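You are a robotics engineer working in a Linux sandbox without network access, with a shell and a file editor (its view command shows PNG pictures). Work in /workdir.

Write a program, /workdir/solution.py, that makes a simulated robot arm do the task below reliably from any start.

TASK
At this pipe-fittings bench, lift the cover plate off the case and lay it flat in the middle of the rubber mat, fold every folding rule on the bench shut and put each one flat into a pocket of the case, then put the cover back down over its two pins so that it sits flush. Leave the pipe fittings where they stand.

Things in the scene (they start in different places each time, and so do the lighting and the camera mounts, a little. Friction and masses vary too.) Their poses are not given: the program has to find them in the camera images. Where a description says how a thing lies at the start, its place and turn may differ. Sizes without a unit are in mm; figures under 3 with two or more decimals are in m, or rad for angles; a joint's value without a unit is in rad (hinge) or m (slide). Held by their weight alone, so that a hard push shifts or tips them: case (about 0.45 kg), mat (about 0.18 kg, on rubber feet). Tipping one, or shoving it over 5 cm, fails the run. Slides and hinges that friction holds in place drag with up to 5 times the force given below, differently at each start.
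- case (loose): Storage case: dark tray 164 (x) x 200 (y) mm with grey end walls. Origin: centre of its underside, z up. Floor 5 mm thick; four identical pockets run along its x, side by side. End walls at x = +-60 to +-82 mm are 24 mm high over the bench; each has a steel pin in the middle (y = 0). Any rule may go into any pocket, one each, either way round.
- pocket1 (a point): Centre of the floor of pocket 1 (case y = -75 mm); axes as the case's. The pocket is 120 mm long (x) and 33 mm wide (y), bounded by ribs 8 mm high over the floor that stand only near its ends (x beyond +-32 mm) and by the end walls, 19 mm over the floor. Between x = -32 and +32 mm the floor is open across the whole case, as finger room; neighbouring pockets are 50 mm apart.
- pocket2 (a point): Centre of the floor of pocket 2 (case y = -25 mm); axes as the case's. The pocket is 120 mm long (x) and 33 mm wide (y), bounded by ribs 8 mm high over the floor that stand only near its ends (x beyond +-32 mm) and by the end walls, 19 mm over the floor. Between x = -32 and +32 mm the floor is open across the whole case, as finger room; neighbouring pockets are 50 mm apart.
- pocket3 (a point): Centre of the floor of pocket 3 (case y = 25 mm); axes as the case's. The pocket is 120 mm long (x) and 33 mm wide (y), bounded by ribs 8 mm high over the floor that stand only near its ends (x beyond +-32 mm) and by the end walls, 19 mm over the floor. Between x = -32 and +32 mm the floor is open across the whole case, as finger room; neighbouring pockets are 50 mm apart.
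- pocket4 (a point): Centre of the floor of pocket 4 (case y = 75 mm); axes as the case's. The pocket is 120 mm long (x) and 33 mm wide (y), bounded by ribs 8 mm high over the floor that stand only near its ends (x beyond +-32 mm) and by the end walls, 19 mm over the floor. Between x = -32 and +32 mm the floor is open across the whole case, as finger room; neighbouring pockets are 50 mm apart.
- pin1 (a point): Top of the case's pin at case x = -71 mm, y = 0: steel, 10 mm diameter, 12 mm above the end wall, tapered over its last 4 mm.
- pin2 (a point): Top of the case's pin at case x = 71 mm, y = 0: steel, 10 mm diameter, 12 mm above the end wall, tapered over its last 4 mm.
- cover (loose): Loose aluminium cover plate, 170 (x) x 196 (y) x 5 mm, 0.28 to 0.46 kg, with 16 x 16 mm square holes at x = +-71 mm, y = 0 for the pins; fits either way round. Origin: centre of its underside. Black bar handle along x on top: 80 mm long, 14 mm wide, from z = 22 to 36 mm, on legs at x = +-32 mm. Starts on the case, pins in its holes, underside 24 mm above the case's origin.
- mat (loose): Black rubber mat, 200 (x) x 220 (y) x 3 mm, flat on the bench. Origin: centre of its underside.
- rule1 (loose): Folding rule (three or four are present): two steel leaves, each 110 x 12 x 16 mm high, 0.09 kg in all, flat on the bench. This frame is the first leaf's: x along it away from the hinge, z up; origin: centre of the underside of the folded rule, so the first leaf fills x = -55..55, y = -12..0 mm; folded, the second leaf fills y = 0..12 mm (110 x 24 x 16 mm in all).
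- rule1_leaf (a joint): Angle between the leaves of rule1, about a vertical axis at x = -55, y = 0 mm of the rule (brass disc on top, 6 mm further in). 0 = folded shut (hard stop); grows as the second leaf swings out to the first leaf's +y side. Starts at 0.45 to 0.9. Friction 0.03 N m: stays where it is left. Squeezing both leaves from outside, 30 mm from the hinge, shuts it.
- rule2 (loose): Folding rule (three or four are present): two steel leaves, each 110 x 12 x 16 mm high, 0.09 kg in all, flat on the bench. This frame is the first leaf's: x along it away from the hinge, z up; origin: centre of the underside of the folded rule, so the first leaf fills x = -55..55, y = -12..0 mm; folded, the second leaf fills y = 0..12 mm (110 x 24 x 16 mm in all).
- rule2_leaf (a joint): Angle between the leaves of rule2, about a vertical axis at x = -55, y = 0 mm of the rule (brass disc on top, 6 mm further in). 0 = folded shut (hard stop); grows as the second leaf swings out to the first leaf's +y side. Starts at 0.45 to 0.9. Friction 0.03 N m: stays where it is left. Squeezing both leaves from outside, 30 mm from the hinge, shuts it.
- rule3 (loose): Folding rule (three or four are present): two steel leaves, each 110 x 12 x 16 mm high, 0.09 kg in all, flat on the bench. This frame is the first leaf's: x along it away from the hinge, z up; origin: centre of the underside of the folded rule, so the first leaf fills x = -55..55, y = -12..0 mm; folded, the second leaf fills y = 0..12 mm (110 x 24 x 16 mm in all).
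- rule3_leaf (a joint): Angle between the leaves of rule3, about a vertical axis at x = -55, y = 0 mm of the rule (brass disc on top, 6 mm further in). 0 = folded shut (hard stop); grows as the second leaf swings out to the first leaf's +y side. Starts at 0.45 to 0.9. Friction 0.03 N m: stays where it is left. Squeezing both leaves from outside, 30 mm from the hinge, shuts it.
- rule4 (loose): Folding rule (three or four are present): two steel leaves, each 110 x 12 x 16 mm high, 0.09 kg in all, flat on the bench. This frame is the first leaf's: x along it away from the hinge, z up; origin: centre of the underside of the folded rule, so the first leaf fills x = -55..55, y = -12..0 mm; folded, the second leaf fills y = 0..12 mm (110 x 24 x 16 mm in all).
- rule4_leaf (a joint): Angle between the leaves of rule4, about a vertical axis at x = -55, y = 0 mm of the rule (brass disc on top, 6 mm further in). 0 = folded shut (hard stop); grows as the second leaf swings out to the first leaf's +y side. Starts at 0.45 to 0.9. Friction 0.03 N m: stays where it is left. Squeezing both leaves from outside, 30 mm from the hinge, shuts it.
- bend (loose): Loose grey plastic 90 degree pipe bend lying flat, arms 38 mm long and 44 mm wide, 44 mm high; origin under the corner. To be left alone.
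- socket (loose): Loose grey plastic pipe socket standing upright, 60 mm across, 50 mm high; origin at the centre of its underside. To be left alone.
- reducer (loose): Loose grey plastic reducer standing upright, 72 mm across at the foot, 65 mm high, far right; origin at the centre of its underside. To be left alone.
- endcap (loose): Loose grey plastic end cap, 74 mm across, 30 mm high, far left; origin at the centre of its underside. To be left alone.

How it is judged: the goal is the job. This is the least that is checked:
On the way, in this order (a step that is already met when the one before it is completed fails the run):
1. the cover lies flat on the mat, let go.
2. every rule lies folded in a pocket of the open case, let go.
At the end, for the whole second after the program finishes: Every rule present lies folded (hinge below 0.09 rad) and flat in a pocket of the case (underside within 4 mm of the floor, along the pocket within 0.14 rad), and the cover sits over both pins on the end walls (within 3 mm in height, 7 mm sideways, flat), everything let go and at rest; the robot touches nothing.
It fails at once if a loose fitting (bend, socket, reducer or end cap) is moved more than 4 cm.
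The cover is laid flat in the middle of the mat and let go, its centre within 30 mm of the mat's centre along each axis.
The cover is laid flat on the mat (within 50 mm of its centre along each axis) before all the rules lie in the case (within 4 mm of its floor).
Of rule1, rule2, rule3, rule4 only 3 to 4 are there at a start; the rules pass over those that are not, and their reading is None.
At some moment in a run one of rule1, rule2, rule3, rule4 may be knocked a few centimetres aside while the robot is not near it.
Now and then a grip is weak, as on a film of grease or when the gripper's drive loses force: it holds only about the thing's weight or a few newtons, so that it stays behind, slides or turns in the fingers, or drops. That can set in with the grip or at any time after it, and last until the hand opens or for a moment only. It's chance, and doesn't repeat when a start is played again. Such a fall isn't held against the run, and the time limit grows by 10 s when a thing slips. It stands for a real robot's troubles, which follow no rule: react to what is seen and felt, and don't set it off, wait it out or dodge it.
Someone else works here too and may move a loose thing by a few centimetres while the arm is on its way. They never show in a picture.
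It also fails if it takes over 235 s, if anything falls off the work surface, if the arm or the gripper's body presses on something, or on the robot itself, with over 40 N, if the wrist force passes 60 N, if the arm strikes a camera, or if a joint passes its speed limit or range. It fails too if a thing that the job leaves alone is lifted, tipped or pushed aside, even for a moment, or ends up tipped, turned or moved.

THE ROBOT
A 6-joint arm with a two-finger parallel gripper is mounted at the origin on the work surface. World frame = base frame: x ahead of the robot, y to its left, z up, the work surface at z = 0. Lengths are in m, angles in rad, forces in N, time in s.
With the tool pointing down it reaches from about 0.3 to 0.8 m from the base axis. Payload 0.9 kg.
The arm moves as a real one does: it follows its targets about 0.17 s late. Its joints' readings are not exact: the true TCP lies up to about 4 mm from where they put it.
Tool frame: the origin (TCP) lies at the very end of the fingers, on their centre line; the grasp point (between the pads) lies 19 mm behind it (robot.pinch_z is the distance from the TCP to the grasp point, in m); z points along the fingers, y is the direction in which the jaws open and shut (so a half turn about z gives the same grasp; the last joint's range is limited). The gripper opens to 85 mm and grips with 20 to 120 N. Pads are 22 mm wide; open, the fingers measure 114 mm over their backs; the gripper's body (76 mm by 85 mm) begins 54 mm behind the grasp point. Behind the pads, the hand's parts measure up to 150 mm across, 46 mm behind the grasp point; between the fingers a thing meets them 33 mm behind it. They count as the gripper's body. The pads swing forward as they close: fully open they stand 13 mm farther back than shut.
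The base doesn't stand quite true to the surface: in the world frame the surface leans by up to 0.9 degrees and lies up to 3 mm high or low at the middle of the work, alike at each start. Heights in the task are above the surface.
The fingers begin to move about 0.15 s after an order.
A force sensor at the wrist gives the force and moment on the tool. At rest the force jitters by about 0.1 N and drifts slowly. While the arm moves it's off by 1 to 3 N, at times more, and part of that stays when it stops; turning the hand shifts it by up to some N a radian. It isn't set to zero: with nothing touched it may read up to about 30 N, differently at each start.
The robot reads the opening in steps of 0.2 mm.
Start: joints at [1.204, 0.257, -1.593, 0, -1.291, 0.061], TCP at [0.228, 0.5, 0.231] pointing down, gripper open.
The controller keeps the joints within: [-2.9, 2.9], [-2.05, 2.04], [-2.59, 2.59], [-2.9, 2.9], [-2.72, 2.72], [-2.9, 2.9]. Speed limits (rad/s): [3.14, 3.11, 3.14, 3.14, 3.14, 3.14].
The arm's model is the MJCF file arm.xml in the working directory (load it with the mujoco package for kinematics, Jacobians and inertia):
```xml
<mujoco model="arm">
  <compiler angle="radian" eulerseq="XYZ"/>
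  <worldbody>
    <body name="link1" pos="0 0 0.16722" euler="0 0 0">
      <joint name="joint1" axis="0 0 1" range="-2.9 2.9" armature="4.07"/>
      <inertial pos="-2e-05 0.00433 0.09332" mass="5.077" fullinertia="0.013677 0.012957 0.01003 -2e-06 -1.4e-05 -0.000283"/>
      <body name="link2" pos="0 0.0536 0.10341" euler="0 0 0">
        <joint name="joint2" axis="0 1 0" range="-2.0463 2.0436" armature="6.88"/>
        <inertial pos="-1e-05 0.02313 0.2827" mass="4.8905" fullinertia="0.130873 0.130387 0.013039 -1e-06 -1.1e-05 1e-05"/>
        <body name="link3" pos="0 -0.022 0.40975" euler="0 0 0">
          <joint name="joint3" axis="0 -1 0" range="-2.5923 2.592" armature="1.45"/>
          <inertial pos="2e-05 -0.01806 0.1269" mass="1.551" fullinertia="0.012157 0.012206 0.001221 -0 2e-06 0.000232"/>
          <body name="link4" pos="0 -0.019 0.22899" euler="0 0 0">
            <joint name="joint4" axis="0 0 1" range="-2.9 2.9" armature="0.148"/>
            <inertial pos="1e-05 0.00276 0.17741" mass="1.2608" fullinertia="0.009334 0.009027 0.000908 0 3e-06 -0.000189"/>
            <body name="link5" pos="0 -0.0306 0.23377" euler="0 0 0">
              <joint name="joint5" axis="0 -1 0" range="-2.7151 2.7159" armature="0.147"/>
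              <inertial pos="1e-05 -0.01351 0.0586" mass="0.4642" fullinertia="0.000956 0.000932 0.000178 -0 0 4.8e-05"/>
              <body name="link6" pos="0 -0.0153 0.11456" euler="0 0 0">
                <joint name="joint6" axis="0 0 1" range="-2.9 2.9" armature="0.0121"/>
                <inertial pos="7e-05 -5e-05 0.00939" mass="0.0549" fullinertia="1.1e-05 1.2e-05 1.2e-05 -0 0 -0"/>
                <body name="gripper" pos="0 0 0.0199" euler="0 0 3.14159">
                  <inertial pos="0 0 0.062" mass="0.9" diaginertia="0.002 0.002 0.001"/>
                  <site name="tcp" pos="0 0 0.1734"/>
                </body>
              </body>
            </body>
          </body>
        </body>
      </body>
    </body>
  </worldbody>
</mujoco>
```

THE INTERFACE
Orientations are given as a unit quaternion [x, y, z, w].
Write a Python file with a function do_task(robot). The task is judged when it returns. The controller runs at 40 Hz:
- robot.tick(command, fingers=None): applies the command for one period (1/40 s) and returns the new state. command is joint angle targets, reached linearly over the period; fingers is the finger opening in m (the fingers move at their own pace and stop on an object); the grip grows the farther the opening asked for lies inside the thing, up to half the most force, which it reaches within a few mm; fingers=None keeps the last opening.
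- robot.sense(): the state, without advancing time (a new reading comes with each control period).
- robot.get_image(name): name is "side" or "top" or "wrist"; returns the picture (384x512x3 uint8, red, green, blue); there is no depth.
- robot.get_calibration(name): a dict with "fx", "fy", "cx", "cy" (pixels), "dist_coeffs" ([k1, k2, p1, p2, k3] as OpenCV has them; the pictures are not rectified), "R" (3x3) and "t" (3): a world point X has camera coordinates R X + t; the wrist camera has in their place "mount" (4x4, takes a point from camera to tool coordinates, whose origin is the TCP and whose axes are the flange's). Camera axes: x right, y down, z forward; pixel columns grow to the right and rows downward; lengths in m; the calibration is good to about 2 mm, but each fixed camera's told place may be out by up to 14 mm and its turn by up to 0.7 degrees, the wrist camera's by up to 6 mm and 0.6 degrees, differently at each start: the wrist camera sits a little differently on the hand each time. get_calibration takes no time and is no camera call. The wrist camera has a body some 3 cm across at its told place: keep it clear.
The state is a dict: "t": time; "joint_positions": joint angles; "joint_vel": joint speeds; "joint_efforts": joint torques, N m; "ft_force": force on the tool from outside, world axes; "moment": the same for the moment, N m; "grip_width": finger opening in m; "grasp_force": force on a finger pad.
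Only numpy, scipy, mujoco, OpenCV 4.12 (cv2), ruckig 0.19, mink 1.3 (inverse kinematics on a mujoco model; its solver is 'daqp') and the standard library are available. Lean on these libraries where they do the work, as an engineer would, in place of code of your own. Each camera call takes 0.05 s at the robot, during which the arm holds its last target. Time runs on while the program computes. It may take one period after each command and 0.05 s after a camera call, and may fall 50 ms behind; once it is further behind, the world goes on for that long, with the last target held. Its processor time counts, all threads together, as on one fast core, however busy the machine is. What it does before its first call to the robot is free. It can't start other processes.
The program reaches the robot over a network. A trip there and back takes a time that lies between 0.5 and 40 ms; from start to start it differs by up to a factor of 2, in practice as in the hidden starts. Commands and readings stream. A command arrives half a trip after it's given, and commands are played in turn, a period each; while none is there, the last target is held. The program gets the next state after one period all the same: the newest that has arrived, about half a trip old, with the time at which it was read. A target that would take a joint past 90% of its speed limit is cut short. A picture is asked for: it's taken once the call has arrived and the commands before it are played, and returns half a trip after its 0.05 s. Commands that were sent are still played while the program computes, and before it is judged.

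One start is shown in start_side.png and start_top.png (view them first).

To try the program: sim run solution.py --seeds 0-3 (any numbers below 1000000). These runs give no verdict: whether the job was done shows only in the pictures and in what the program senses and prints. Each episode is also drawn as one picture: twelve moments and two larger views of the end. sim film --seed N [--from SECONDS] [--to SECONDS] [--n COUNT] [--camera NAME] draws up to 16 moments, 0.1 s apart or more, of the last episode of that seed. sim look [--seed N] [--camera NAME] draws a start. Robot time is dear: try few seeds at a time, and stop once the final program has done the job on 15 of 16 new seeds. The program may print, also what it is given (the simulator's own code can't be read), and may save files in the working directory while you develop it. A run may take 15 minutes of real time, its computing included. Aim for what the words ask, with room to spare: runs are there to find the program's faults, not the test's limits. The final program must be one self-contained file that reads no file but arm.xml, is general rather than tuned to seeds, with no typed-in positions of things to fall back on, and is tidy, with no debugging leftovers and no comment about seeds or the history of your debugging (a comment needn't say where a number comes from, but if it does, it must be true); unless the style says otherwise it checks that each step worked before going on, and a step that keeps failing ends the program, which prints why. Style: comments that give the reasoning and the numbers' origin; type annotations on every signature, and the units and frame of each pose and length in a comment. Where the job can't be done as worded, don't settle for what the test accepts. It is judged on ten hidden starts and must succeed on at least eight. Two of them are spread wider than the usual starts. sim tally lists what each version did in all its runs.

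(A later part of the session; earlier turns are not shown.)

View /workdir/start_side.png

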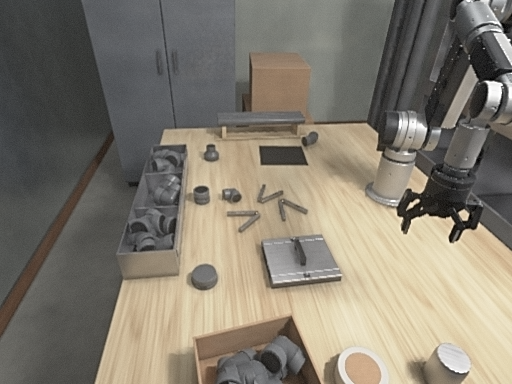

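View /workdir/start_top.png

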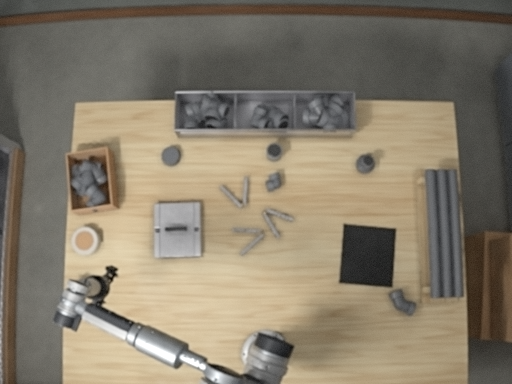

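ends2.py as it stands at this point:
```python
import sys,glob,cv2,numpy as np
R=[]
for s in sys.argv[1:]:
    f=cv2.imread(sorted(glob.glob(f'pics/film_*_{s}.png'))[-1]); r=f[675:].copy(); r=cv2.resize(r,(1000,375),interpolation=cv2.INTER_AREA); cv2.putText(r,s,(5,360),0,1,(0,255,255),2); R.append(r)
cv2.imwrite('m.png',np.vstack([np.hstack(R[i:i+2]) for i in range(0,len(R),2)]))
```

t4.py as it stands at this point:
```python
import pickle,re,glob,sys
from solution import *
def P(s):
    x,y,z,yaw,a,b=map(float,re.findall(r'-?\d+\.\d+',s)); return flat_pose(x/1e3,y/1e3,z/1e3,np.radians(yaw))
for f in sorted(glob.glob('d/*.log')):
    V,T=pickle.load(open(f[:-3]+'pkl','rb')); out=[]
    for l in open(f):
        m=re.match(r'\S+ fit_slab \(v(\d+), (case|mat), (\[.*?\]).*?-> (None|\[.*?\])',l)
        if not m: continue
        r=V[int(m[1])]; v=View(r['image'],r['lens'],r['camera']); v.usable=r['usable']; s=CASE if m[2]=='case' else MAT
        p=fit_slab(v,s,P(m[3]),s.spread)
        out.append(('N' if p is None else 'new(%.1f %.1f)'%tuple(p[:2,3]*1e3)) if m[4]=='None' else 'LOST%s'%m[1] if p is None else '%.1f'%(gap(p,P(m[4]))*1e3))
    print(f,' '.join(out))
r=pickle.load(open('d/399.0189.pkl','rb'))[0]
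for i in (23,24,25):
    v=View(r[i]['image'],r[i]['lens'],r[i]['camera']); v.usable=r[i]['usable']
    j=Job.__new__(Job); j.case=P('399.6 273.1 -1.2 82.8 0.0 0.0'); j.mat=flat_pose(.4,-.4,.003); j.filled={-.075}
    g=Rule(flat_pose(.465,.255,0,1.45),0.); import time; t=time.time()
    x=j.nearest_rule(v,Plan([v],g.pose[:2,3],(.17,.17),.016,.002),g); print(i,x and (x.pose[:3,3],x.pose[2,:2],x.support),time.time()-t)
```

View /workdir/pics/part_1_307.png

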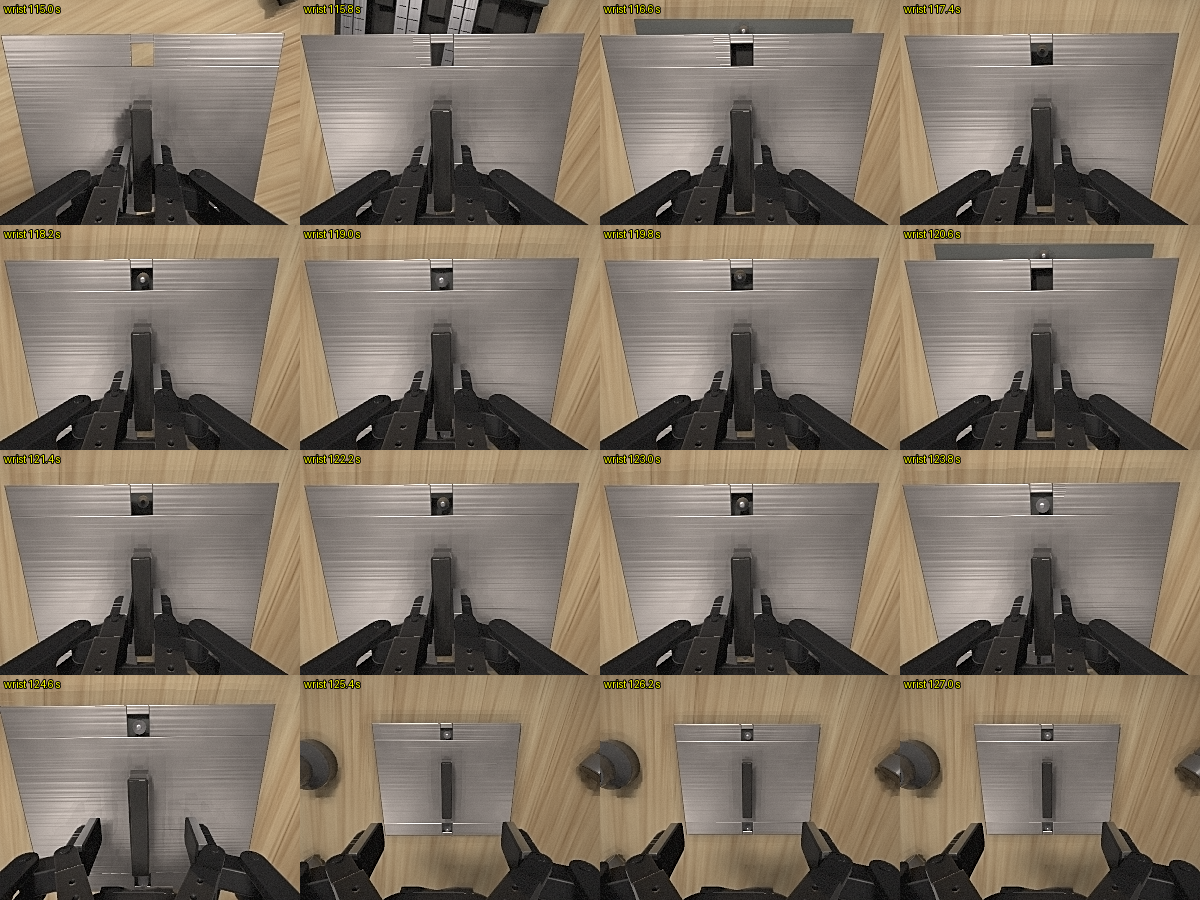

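```bash
cd /workdir && sim run dev.py --seeds 307; k=$(ls -t d/*.log | head -1); grep "calibrate\|, case,\|sight_past\|pick_cover" $k | cut -c1-170; tail -9 $k | cut -c1-170; python - <<'E'
import re,glob
def z(s): return float(re.findall(r'-?\d+\.\d+',s)[2])
for f in sorted(glob.glob('/workdir/d/*.log')):
    L=open(f).read()
    if not L.rstrip().endswith('cover_is_on  -> True'): continue
    try:
        tap=z(re.findall(r'calibrate_by_touch  -> True (\[.*?\])',L)[-1])-24
        case=z(re.findall(r'case, \[.*?-> (\[.*?\])',L)[-1]); cov=z(re.findall(r'cover, \[.*?-> (\[.*?\])',L)[-1])-24
        held=z(re.findall(r'sight_past_cover  -> \(.*?, (\[.*?\])',L)[-1]); g=float(re.findall(r'lower .*goal \[(.*?)\]',L)[-1].split()[2])
        print(f[-12:],'tap %.1f  case-tap %.1f  cover-case %.1f  touch-seat %.1f'%(tap,case-tap,cov-case,g-held-24-case))
    except Exception as e: print(f,e)
E
```

```text
seed 307: ran (116.08 s, 4.42 s of it while the program computed)
  peaks (forces smoothed over 0.04 s; joint_speed as a share of its limit): {'wrist_N': 26.46, 'joint_speed': 0.58}
  printed:
    Done: 3 rules are packed and the cover is back on.
    key 448.4853
seed 307 drawn, picture: /workdir/pics/film_57_307.png
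1 run
7.2 calibrate_by_turning  -> True [481.3 -349.4 25.7 y100.1 t-0.016,-0.001] dmount [-3. -7.  0.]
10.2 calibrate_by_touch  -> True [481.3 -349.4 27.5 y100.1 t-0.016,-0.001] dmount [-3.  -7.  -1.8]
13.7 pick_cover  -> [0.0 0.0 12.4 y-180.0 t0.008,0.000] 
17.6 sight_past_cover  -> (True, [-0.0 -1.0 12.7 y179.7 t0.007,-0.002], True) 
44.3 fit_slab (v17, case, [480.3 -350.4 3.5 y100.1 t0.000,0.000], ~) -> [482.9 -349.9 3.2 y100.1 t-0.004,-0.003] q 14/14 82/82
49.6 fit_slab (v18, case, [481.9 -350.9 3.2 y100.1 t0.000,0.000], ~) -> [482.4 -350.1 3.1 y100.1 t-0.001,-0.000] q 42/42 149/150
63.9 fit_slab (v23, case, [481.4 -348.1 3.1 y100.1 t0.000,0.000], ~) -> [482.7 -349.3 3.3 y100.2 t-0.002,-0.001] q 14/14 92/97
69.2 fit_slab (v24, case, [481.7 -350.3 3.3 y100.2 t0.000,0.000], ~) -> [482.2 -349.5 3.3 y100.1 t-0.008,-0.000] q 39/39 148/149
84.2 fit_slab (v29, case, [487.2 -347.5 3.3 y100.1 t0.000,0.000], ~) -> [482.3 -348.6 3.4 y100.2 t-0.001,0.000] q 14/14 95/95
89.7 fit_slab (v30, case, [481.3 -349.6 3.4 y100.2 t0.000,0.000], ~) -> [481.9 -348.7 3.0 y100.1 t-0.009,-0.002] q 37/37 147/147
91.0 fit_slab (v31, case, [480.9 -349.7 3.0 y100.1 t0.000,0.000], ~) -> [481.8 -349.3 2.7 y100.1 t-0.010,-0.001] q 28/28 180/180
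105.1 pick_cover  -> [-0.4 0.0 12.2 y180.0 t-0.010,0.000] 
109.2 fit_slab (v39, case, [480.8 -350.3 2.7 y100.1 t0.000,0.000], ~) -> [482.6 -348.9 3.2 y100.1 t-0.006,-0.000] q 15/15 50/50
109.2 sight_past_cover  -> (True, [-0.0 -0.5 11.9 y179.7 t-0.012,-0.009], True) 
103.8 lower (, 0.0141, 0.0400) -> False goal [375.5 355.4  14.1] err [-0.2 -0.2  0.4]
104.2 fingers (, 0.0000) -> 0.0129 gf 62
105.1 pick_cover  -> [-0.4 0.0 12.2 y180.0 t-0.010,0.000] 
109.2 fit_slab (v39, case, [480.8 -350.3 2.7 y100.1 t0.000,0.000], ~) -> [482.6 -348.9 3.2 y100.1 t-0.006,-0.000] q 15/15 50/50
109.2 sight_past_cover  -> (True, [-0.0 -0.5 11.9 y179.7 t-0.012,-0.009], True) 
112.2 lower (, 0.0351) -> True goal [ 482.1 -348.8   40.2] err [ 0.6 -0.6 -0.1]
112.8 fingers (, 0.0450) -> 0.0449 gf 0
114.5 fit_slab (v40, cover, [482.1 -350.3 28.2 y100.1 t0.000,0.000], ~) -> [482.4 -350.7 28.2 y100.1 t-0.023,-0.004] q 114/114 139/139
114.5 cover_is_on  -> True 
362.8818.log tap -0.5  case-tap -0.7  cover-case 1.0  touch-seat 1.0
368.4747.log tap 3.3  case-tap 0.4  cover-case 0.2  touch-seat -0.1
375.5757.log tap -0.4  case-tap -0.7  cover-case 1.2  touch-seat 1.1
378.8148.log tap 4.2  case-tap -0.2  cover-case 0.5  touch-seat 1.1
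379.2621.log tap 4.1  case-tap 0.7  cover-case -0.2  touch-seat 0.0
383.1849.log tap -0.4  case-tap -0.3  cover-case 0.8  touch-seat 0.8
383.2281.log tap 3.4  case-tap 0.3  cover-case -0.6  touch-seat 0.4
383.3046.log tap -0.1  case-tap -0.5  cover-case 1.3  touch-seat 1.0
388.6925.log tap -1.3  case-tap -0.6  cover-case 0.9  touch-seat 1.4
391.6883.log tap -0.3  case-tap -0.3  cover-case 0.9  touch-seat 1.3
395.3116.log tap -0.4  case-tap -0.7  cover-case 1.2  touch-seat 1.8
399.0189.log tap -1.1  case-tap -0.7  cover-case 0.9  touch-seat 1.1
399.7972.log tap 3.0  case-tap 0.4  cover-case -0.1  touch-seat 0.6
400.0176.log tap 3.0  case-tap 0.4  cover-case -0.1  touch-seat 18.0
400.3924.log tap -0.5  case-tap -0.3  cover-case 0.4  touch-seat 1.5
402.8009.log tap 2.6  case-tap -0.1  cover-case 0.7  touch-seat 0.3
403.8268.log tap 3.1  case-tap -0.2  cover-case 1.0  touch-seat 1.1
406.7263.log tap 4.3  case-tap -0.0  cover-case 0.0  touch-seat 0.5
410.8785.log tap 2.6  case-tap 0.3  cover-case 0.1  touch-seat 0.3
411.9622.log tap -1.2  case-tap -0.3  cover-case 0.7  touch-seat 1.0
414.4453.log tap -0.9  case-tap 0.2  cover-case -0.4  touch-seat 0.6
418.3917.log tap -1.3  case-tap 0.2  cover-case 0.1  touch-seat 1.2
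429.2096.log tap -1.0  case-tap -1.3  cover-case 1.7  touch-seat 1.8
430.6024.log tap -1.1  case-tap -0.7  cover-case 1.0  touch-seat 1.7
448.4853.log tap 3.5  case-tap -0.3  cover-case 1.0  touch-seat 1.1
```

```bash
cd /workdir && awk 'length>100{print FNR": "length}' solution.py; sim run solution.py --seeds 301 | grep -v drawn; sim run solution.py --seeds 400-407 | grep -v drawn
```

```text
seed 301: ran (120.03 s, 7.64 s of it while the program computed)
  peaks (forces smoothed over 0.04 s; joint_speed as a share of its limit): {'wrist_N': 21.22, 'joint_speed': 0.52}; upsets: ['mat was moved 23 mm at 16.0 s']
  printed:
    Done: 3 rules are packed and the cover is back on.
1 run
seed 400: ran (116.15 s, 4.22 s of it while the program computed)
  peaks (forces smoothed over 0.04 s; joint_speed as a share of its limit): {'wrist_N': 24.97, 'joint_speed': 0.64}; upsets: ['rule2 knocked at 46.8 s']
  printed:
    Done: 3 rules are packed and the cover is back on.
seed 401: ran (120.2 s, 6.35 s of it while the program computed)
  peaks (forces smoothed over 0.04 s; joint_speed as a share of its limit): {'wrist_N': 20.21, 'joint_speed': 0.61}; upsets: ['mat was moved 19 mm at 16.5 s']
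  printed:
    Done: 3 rules are packed and the cover is back on.
seed 402: ran (112.98 s, 4.53 s of it while the program computed)
  peaks (forces smoothed over 0.04 s; joint_speed as a share of its limit): {'wrist_N': 25.43, 'joint_speed': 0.53}; upsets: ['mat was moved 20 mm at 14.2 s']
  printed:
    Done: 3 rules are packed and the cover is back on.
seed 403: ran (128.7 s, 5.47 s of it while the program computed)
  peaks (forces smoothed over 0.04 s; joint_speed as a share of its limit): {'wrist_N': 23.14, 'joint_speed': 0.52}; upsets: ['rule1 knocked at 6.5 s', 'mat was moved 28 mm at 15.1 s']
  printed:
    Done: 4 rules are packed and the cover is back on.
seed 404: ran (132.82 s, 6.06 s of it while the program computed)
  peaks (forces smoothed over 0.04 s; joint_speed as a share of its limit): {'wrist_N': 25.52, 'joint_speed': 0.53}; upsets: ['mat was moved 27 mm at 16.3 s', 'rule2 knocked at 50.0 s']
  printed:
    Done: 4 rules are packed and the cover is back on.
seed 405: ran (115.88 s, 4.54 s of it while the program computed)
  peaks (forces smoothed over 0.04 s; joint_speed as a share of its limit): {'wrist_N': 26.38, 'joint_speed': 0.6}; upsets: ['rule4 knocked at 50.0 s']
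  printed:
    Done: 3 rules are packed and the cover is back on.
seed 406: ran (127.93 s, 5.0 s of it while the program computed)
  peaks (forces smoothed over 0.04 s; joint_speed as a share of its limit): {'wrist_N': 25.53, 'joint_speed': 0.72}; upsets: ['rule4 knocked at 19.4 s']
  printed:
    Done: 4 rules are packed and the cover is back on.
seed 407: ran (115.97 s, 4.37 s of it while the program computed)
  peaks (forces smoothed over 0.04 s; joint_speed as a share of its limit): {'wrist_N': 18.19, 'joint_speed': 0.52}; upsets: ['rule3 knocked at 37.2 s']
  printed:
    Done: 3 rules are packed and the cover is back on.
8 run
```

```bash
cd /workdir && sim run solution.py --seeds 408-415 | grep -v drawn; python ends2.py 400 401 402 403 404 405 406 407; cp m.png mA.png; python ends2.py 408 409 410 411 412 413 414 415; sim tally | tail -6
```

View /workdir/mA.png

View /workdir/m.png

```text
seed 408: ran (115.69 s, 4.41 s of it while the program computed)
  peaks (forces smoothed over 0.04 s; joint_speed as a share of its limit): {'wrist_N': 24.3, 'joint_speed': 0.63}; upsets: ['mat was moved 26 mm at 0.7 s', 'rule2 knocked at 28.8 s']
  printed:
    Done: 3 rules are packed and the cover is back on.
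seed 409: ran (120.35 s, 7.08 s of it while the program computed)
  peaks (forces smoothed over 0.04 s; joint_speed as a share of its limit): {'wrist_N': 28.11, 'joint_speed': 0.53}
  printed:
    Done: 3 rules are packed and the cover is back on.
seed 410: ran (116.97 s, 4.9 s of it while the program computed)
  peaks (forces smoothed over 0.04 s; joint_speed as a share of its limit): {'wrist_N': 27.55, 'joint_speed': 0.63}; upsets: ['rule2 knocked at 47.6 s']
  printed:
    Done: 3 rules are packed and the cover is back on.
seed 411: ran (114.17 s, 4.45 s of it while the program computed)
  peaks (forces smoothed over 0.04 s; joint_speed as a share of its limit): {'wrist_N': 24.55, 'joint_speed': 0.53}; upsets: ['rule2 knocked at 12.4 s', 'mat was moved 29 mm at 16.1 s']
  printed:
    Done: 3 rules are packed and the cover is back on.
seed 412: ran (141.23 s, 9.4 s of it while the program computed)
  peaks (forces smoothed over 0.04 s; joint_speed as a share of its limit): {'wrist_N': 24.68, 'joint_speed': 0.66}; upsets: ['rule4 knocked at 11.8 s']
  printed:
    A rule has no room beside it and is moved clear.
    The cover slipped out of the fingers.
    Done: 3 rules are packed and the cover is back on.
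seed 413: ran (133.51 s, 6.72 s of it while the program computed)
  peaks (forces smoothed over 0.04 s; joint_speed as a share of its limit): {'wrist_N': 24.66, 'joint_speed': 0.56}; upsets: ['mat was moved 29 mm at 15.9 s']
  printed:
    Done: 4 rules are packed and the cover is back on.
seed 414: ran (128.08 s, 5.22 s of it while the program computed)
  peaks (forces smoothed over 0.04 s; joint_speed as a share of its limit): {'wrist_N': 27.24, 'joint_speed': 0.6}; upsets: ['rule2 knocked at 32.9 s']
  printed:
    Done: 4 rules are packed and the cover is back on.
seed 415: ran (118.5 s, 4.5 s of it while the program computed)
  peaks (forces smoothed over 0.04 s; joint_speed as a share of its limit): {'wrist_N': 27.83, 'joint_speed': 0.53}; upsets: ['rule4 knocked at 24.3 s']
  printed:
    Done: 3 rules are packed and the cover is back on.
8 run
version 8, dev.py: 8 runs, on seeds 20-27; peak wrist force 29 N, highest fall 0 mm, largest shift of a thing to be left alone 0 mm
version 9, drop2.py: 5 runs, on seeds 30-33; peak wrist force 28 N, highest fall 41 mm, largest shift of a thing to be left alone 5 mm
version 10, solution.py: 8 runs, on seeds 200-207; peak wrist force 28 N, highest fall 0 mm, largest shift of a thing to be left alone 0 mm
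version 11, solution.py: 8 runs, on seeds 300-307; peak wrist force 29 N, highest fall 0 mm, largest shift of a thing to be left alone 0 mm
version 12, dev.py: 2 runs, on seeds 301,307; peak wrist force 26 N, highest fall 0 mm, largest shift of a thing to be left alone 0 mm
version 13, solution.py as it stands: 17 runs, on seeds 301,400-415; peak wrist force 28 N, highest fall 40 mm, largest shift of a thing to be left alone 0 mm
```

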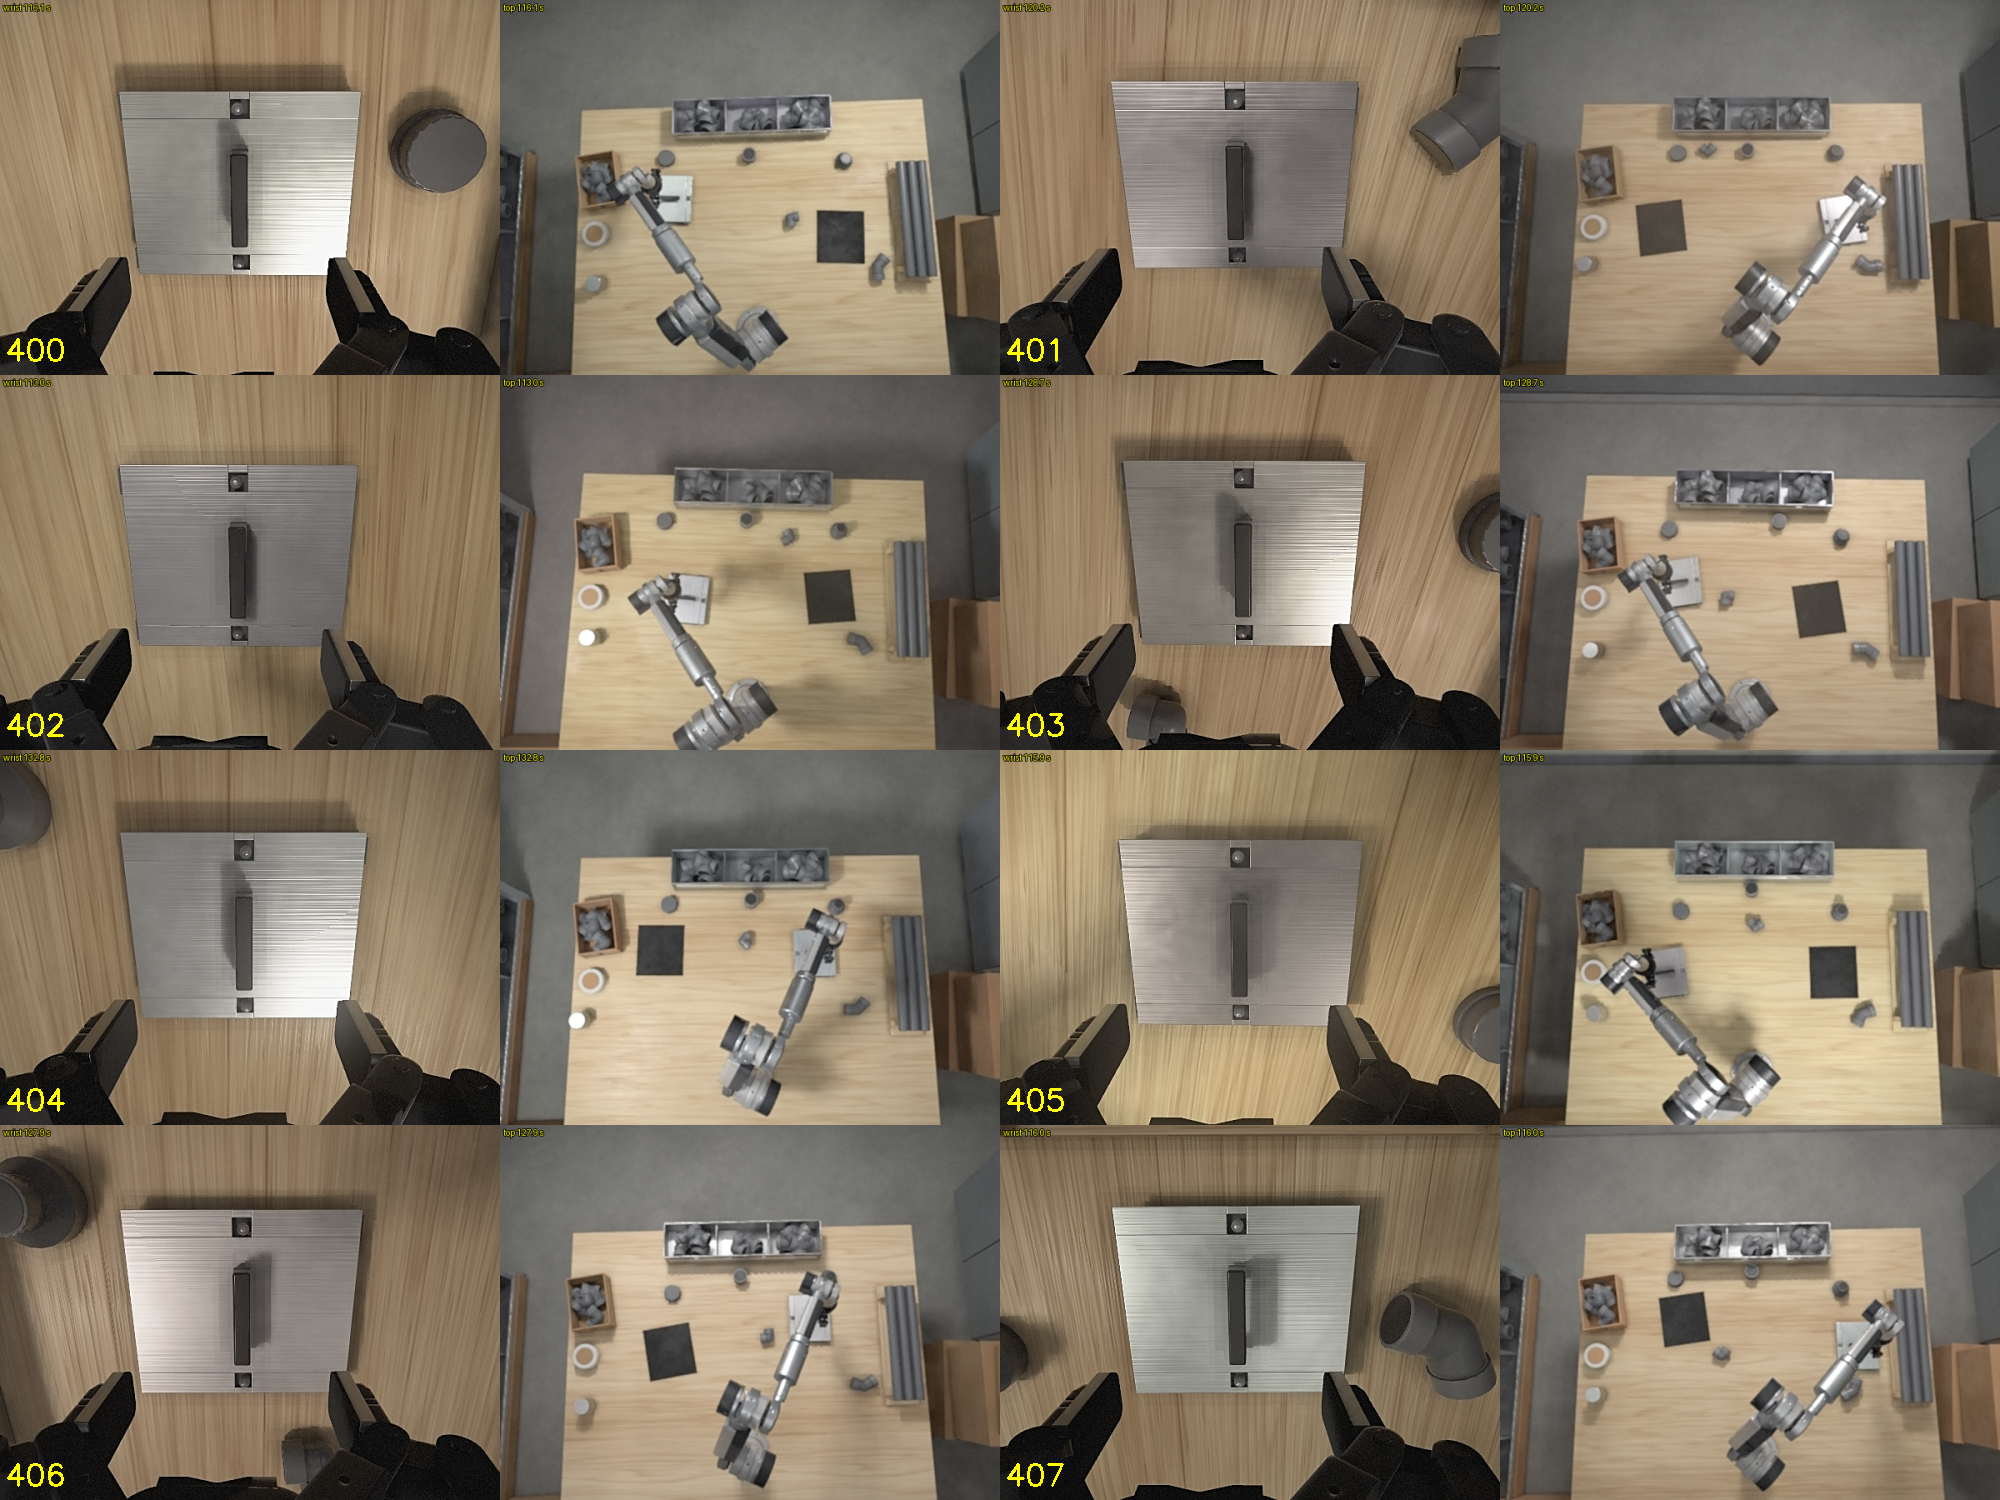

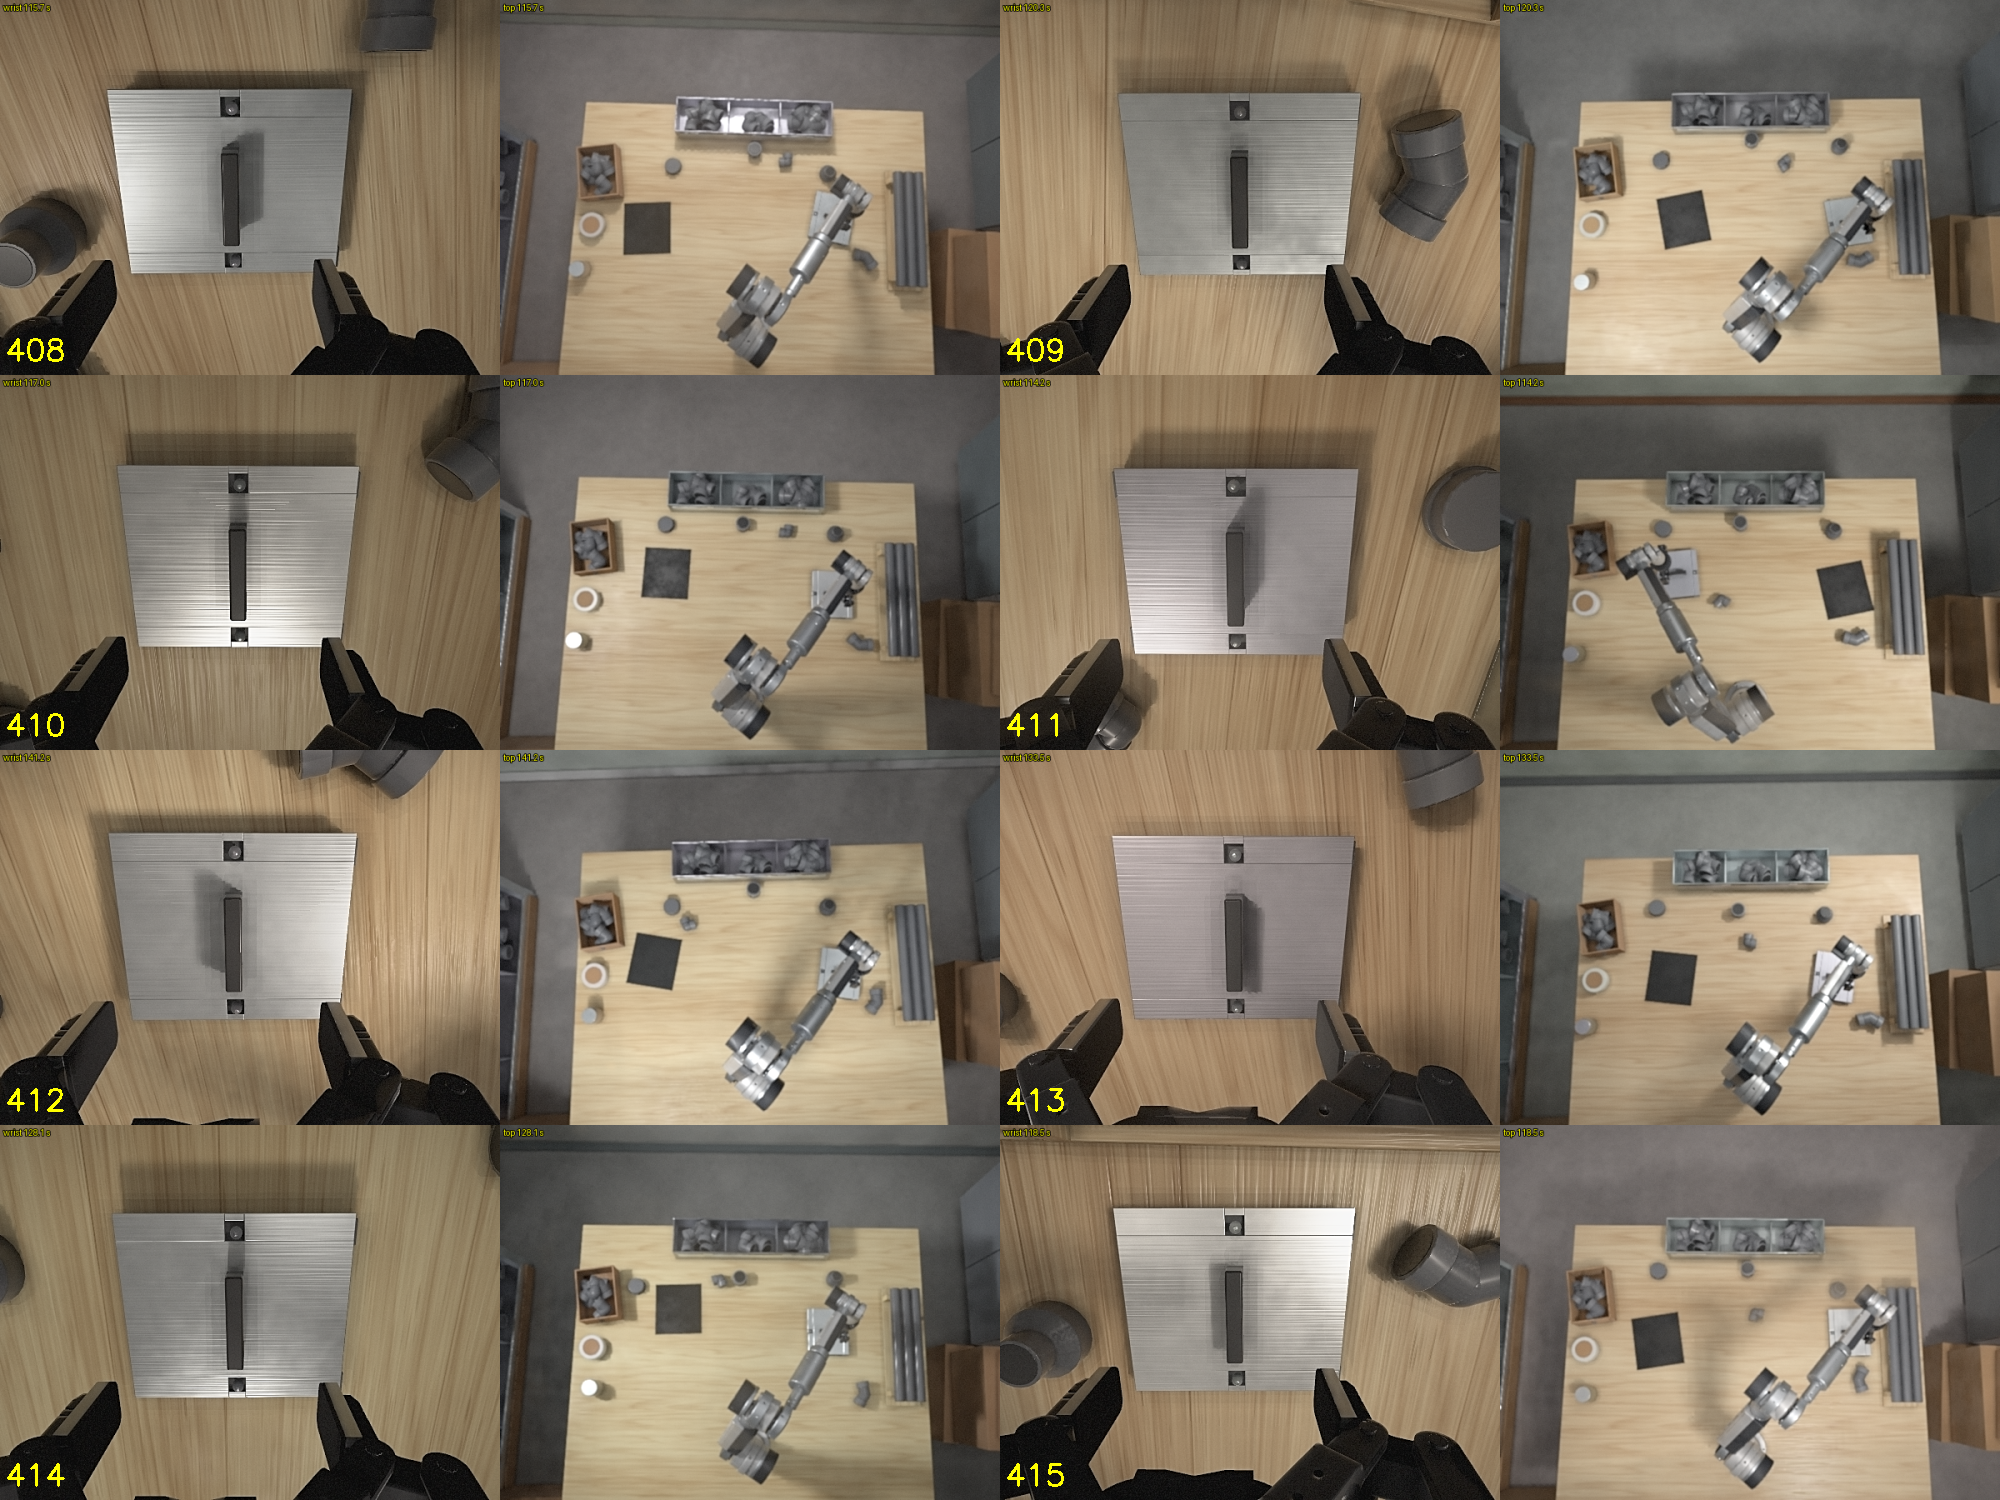

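```bash
cd /workdir && cat > open.py <<'E'
import subprocess,cv2,numpy as np
T=dict(zip(range(400,416),(116.15,120.2,112.98,128.7,132.82,115.88,127.93,115.97,115.69,120.35,116.97,114.17,141.23,133.51,128.08,118.5)))
R=[]
for s,t in T.items():
    t0=t-(12 if s!=412 else 28)
    o=subprocess.run(f'sim film --seed {s} --from {t0:.1f} --to {t0+.2:.1f} --n 1 --camera top',shell=True,capture_output=True,text=True).stdout.split()[-1]
    im=cv2.imread(o); h,w=im.shape[:2]; print(im.shape,end='')
    im=cv2.resize(im[int(.28*h):int(.8*h),int(.18*w):int(.82*w)],(500,305),interpolation=cv2.INTER_CUBIC); cv2.putText(im,str(s),(5,25),0,.8,(0,0,255),2); R.append(im)
cv2.imwrite('m.png',np.vstack([np.hstack(R[i:i+4]) for i in range(0,16,4)]))
E
python open.py; sim film --seed 412 --from 111 --to 141 --n 16 --camera wrist
```

View /workdir/m.png

```text
(450, 1200, 3)(450, 1200, 3)(450, 1200, 3)(450, 1200, 3)(450, 1200, 3)(450, 1200, 3)(450, 1200, 3)(450, 1200, 3)(450, 1200, 3)(450, 1200, 3)(450, 1200, 3)(450, 1200, 3)(450, 1200, 3)(450, 1200, 3)(450, 1200, 3)(450, 1200, 3)picture: /workdir/pics/part_18_412.png
```

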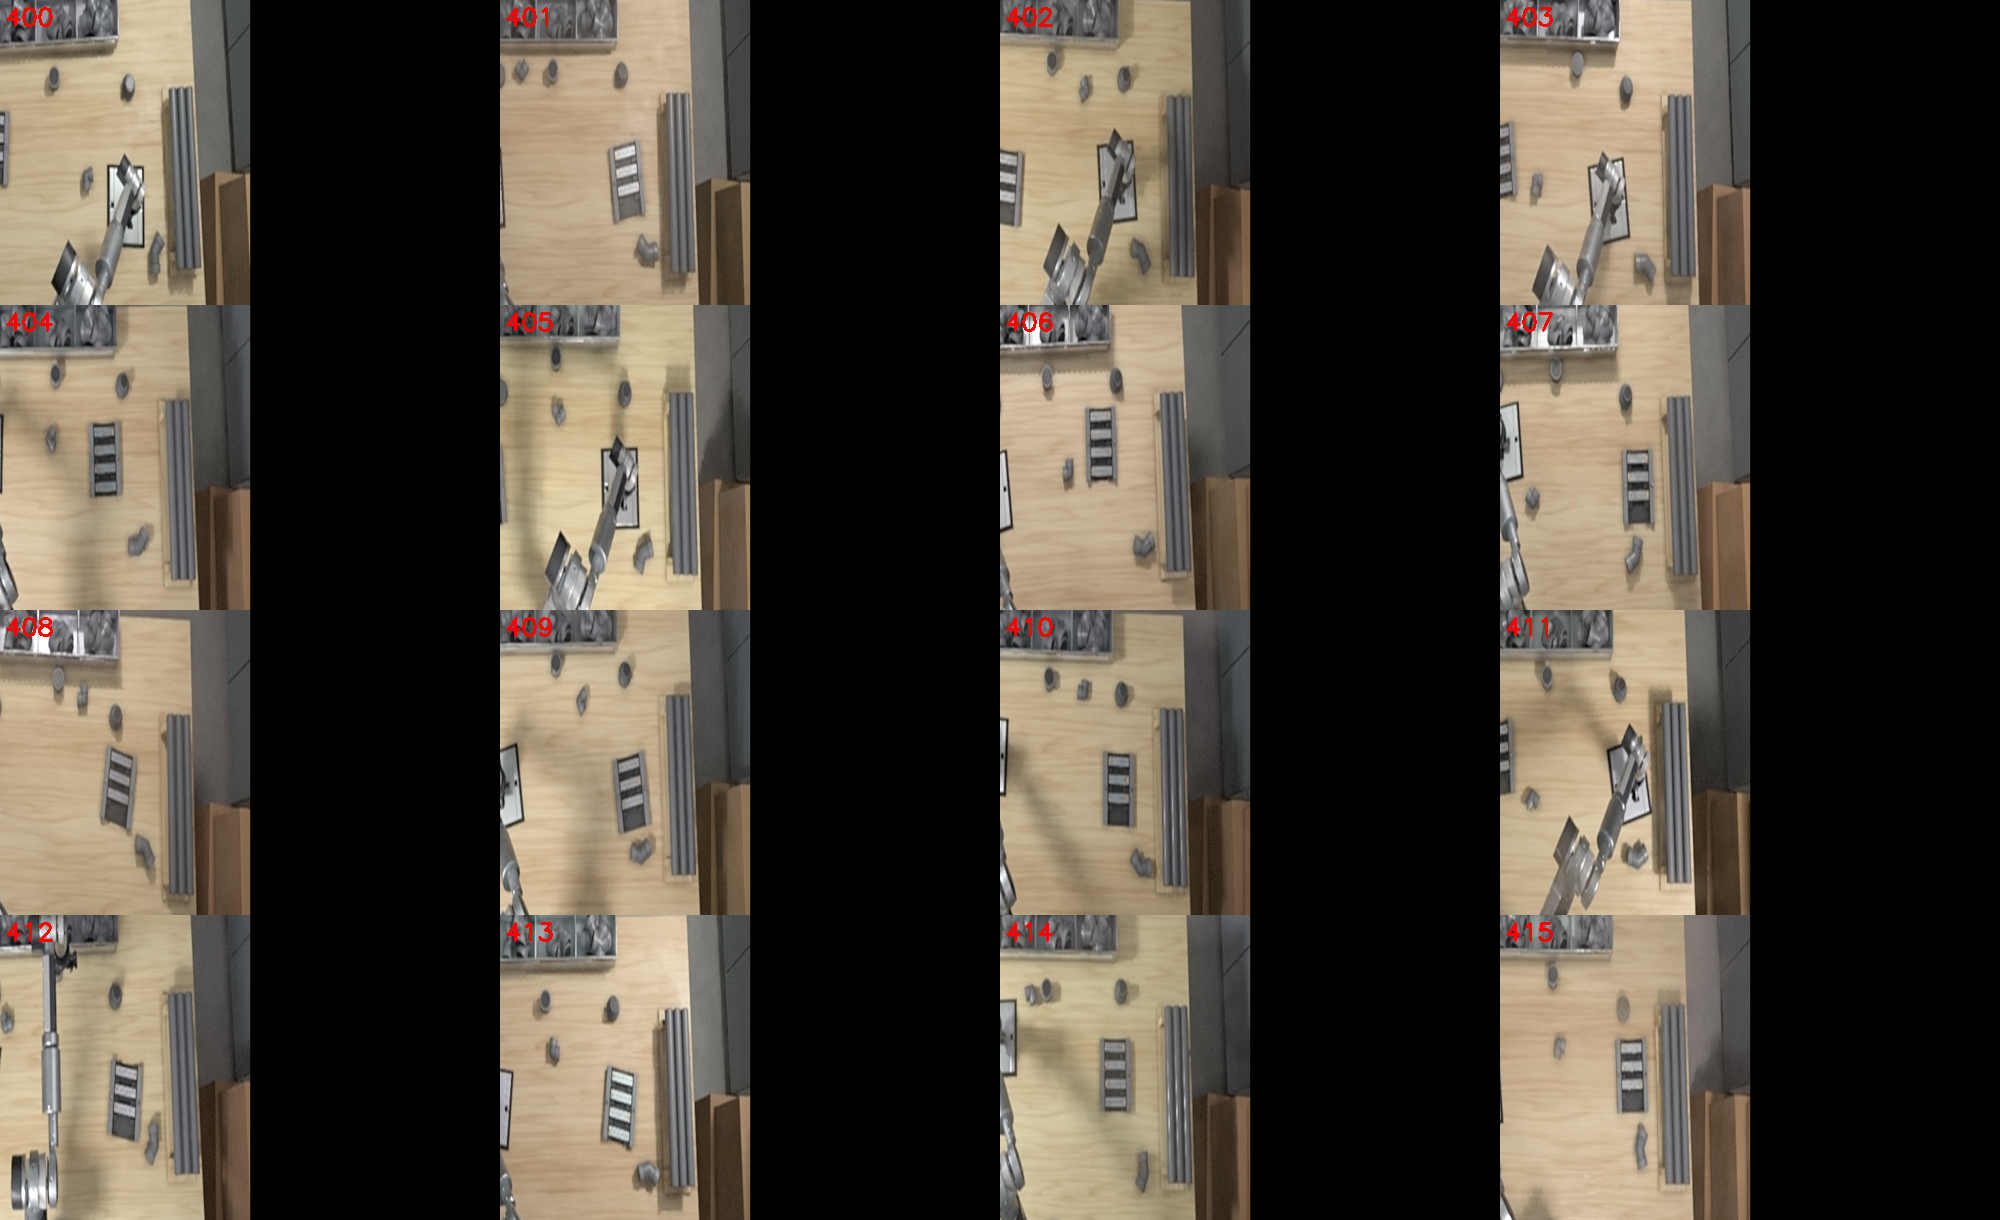

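```bash
cd /workdir && python - <<'E'
import cv2,numpy as np
R=[cv2.resize(cv2.imread(f'pics/part_{s-398}_{s}.png')[130:350,90:510],(630,330)) for s in (400,402,403,405,411,412)]
cv2.imwrite('m.png',np.vstack([np.hstack(R[:3]),np.hstack(R[3:])]))
E
```

View /workdir/m.png

View /workdir/pics/part_18_412.png

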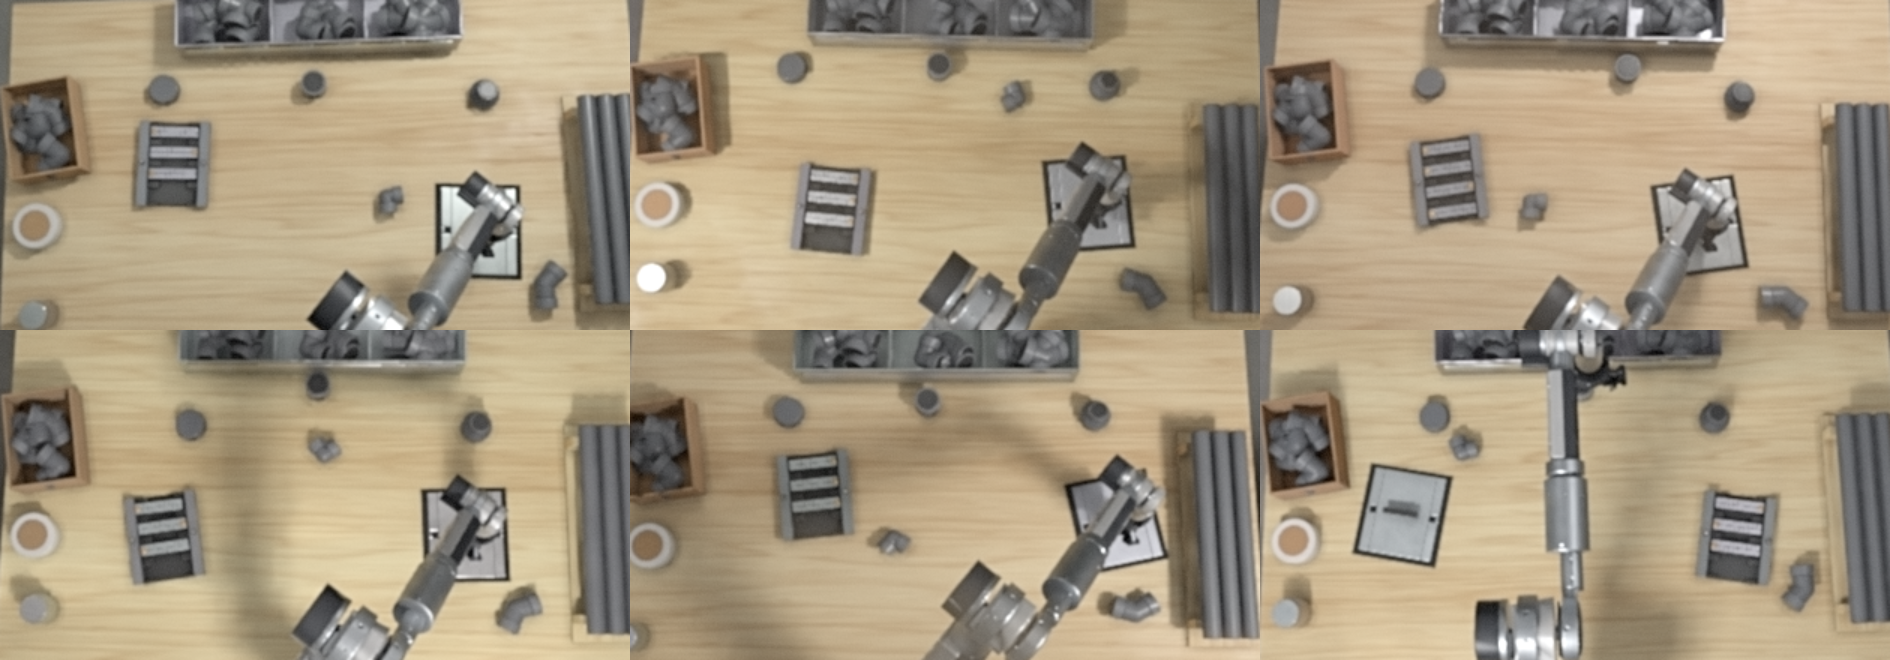

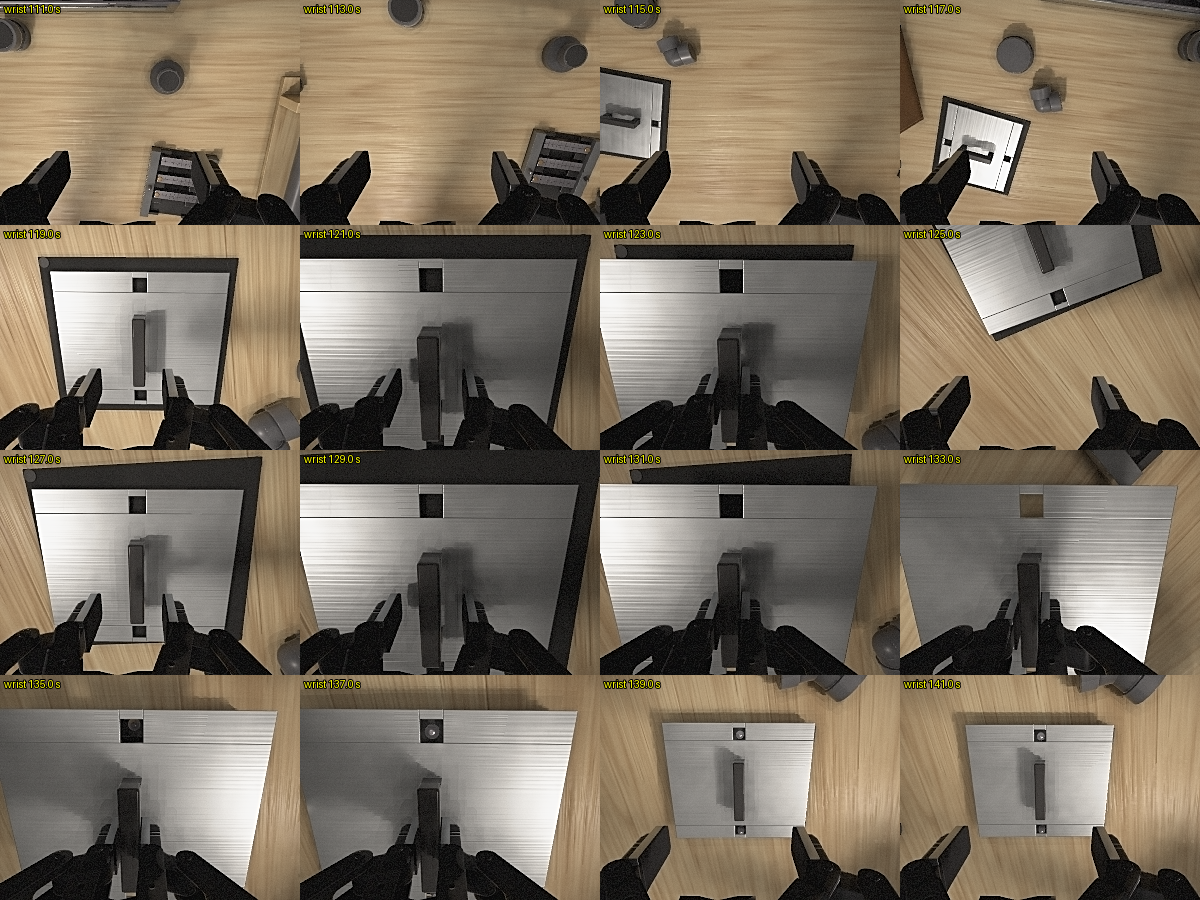

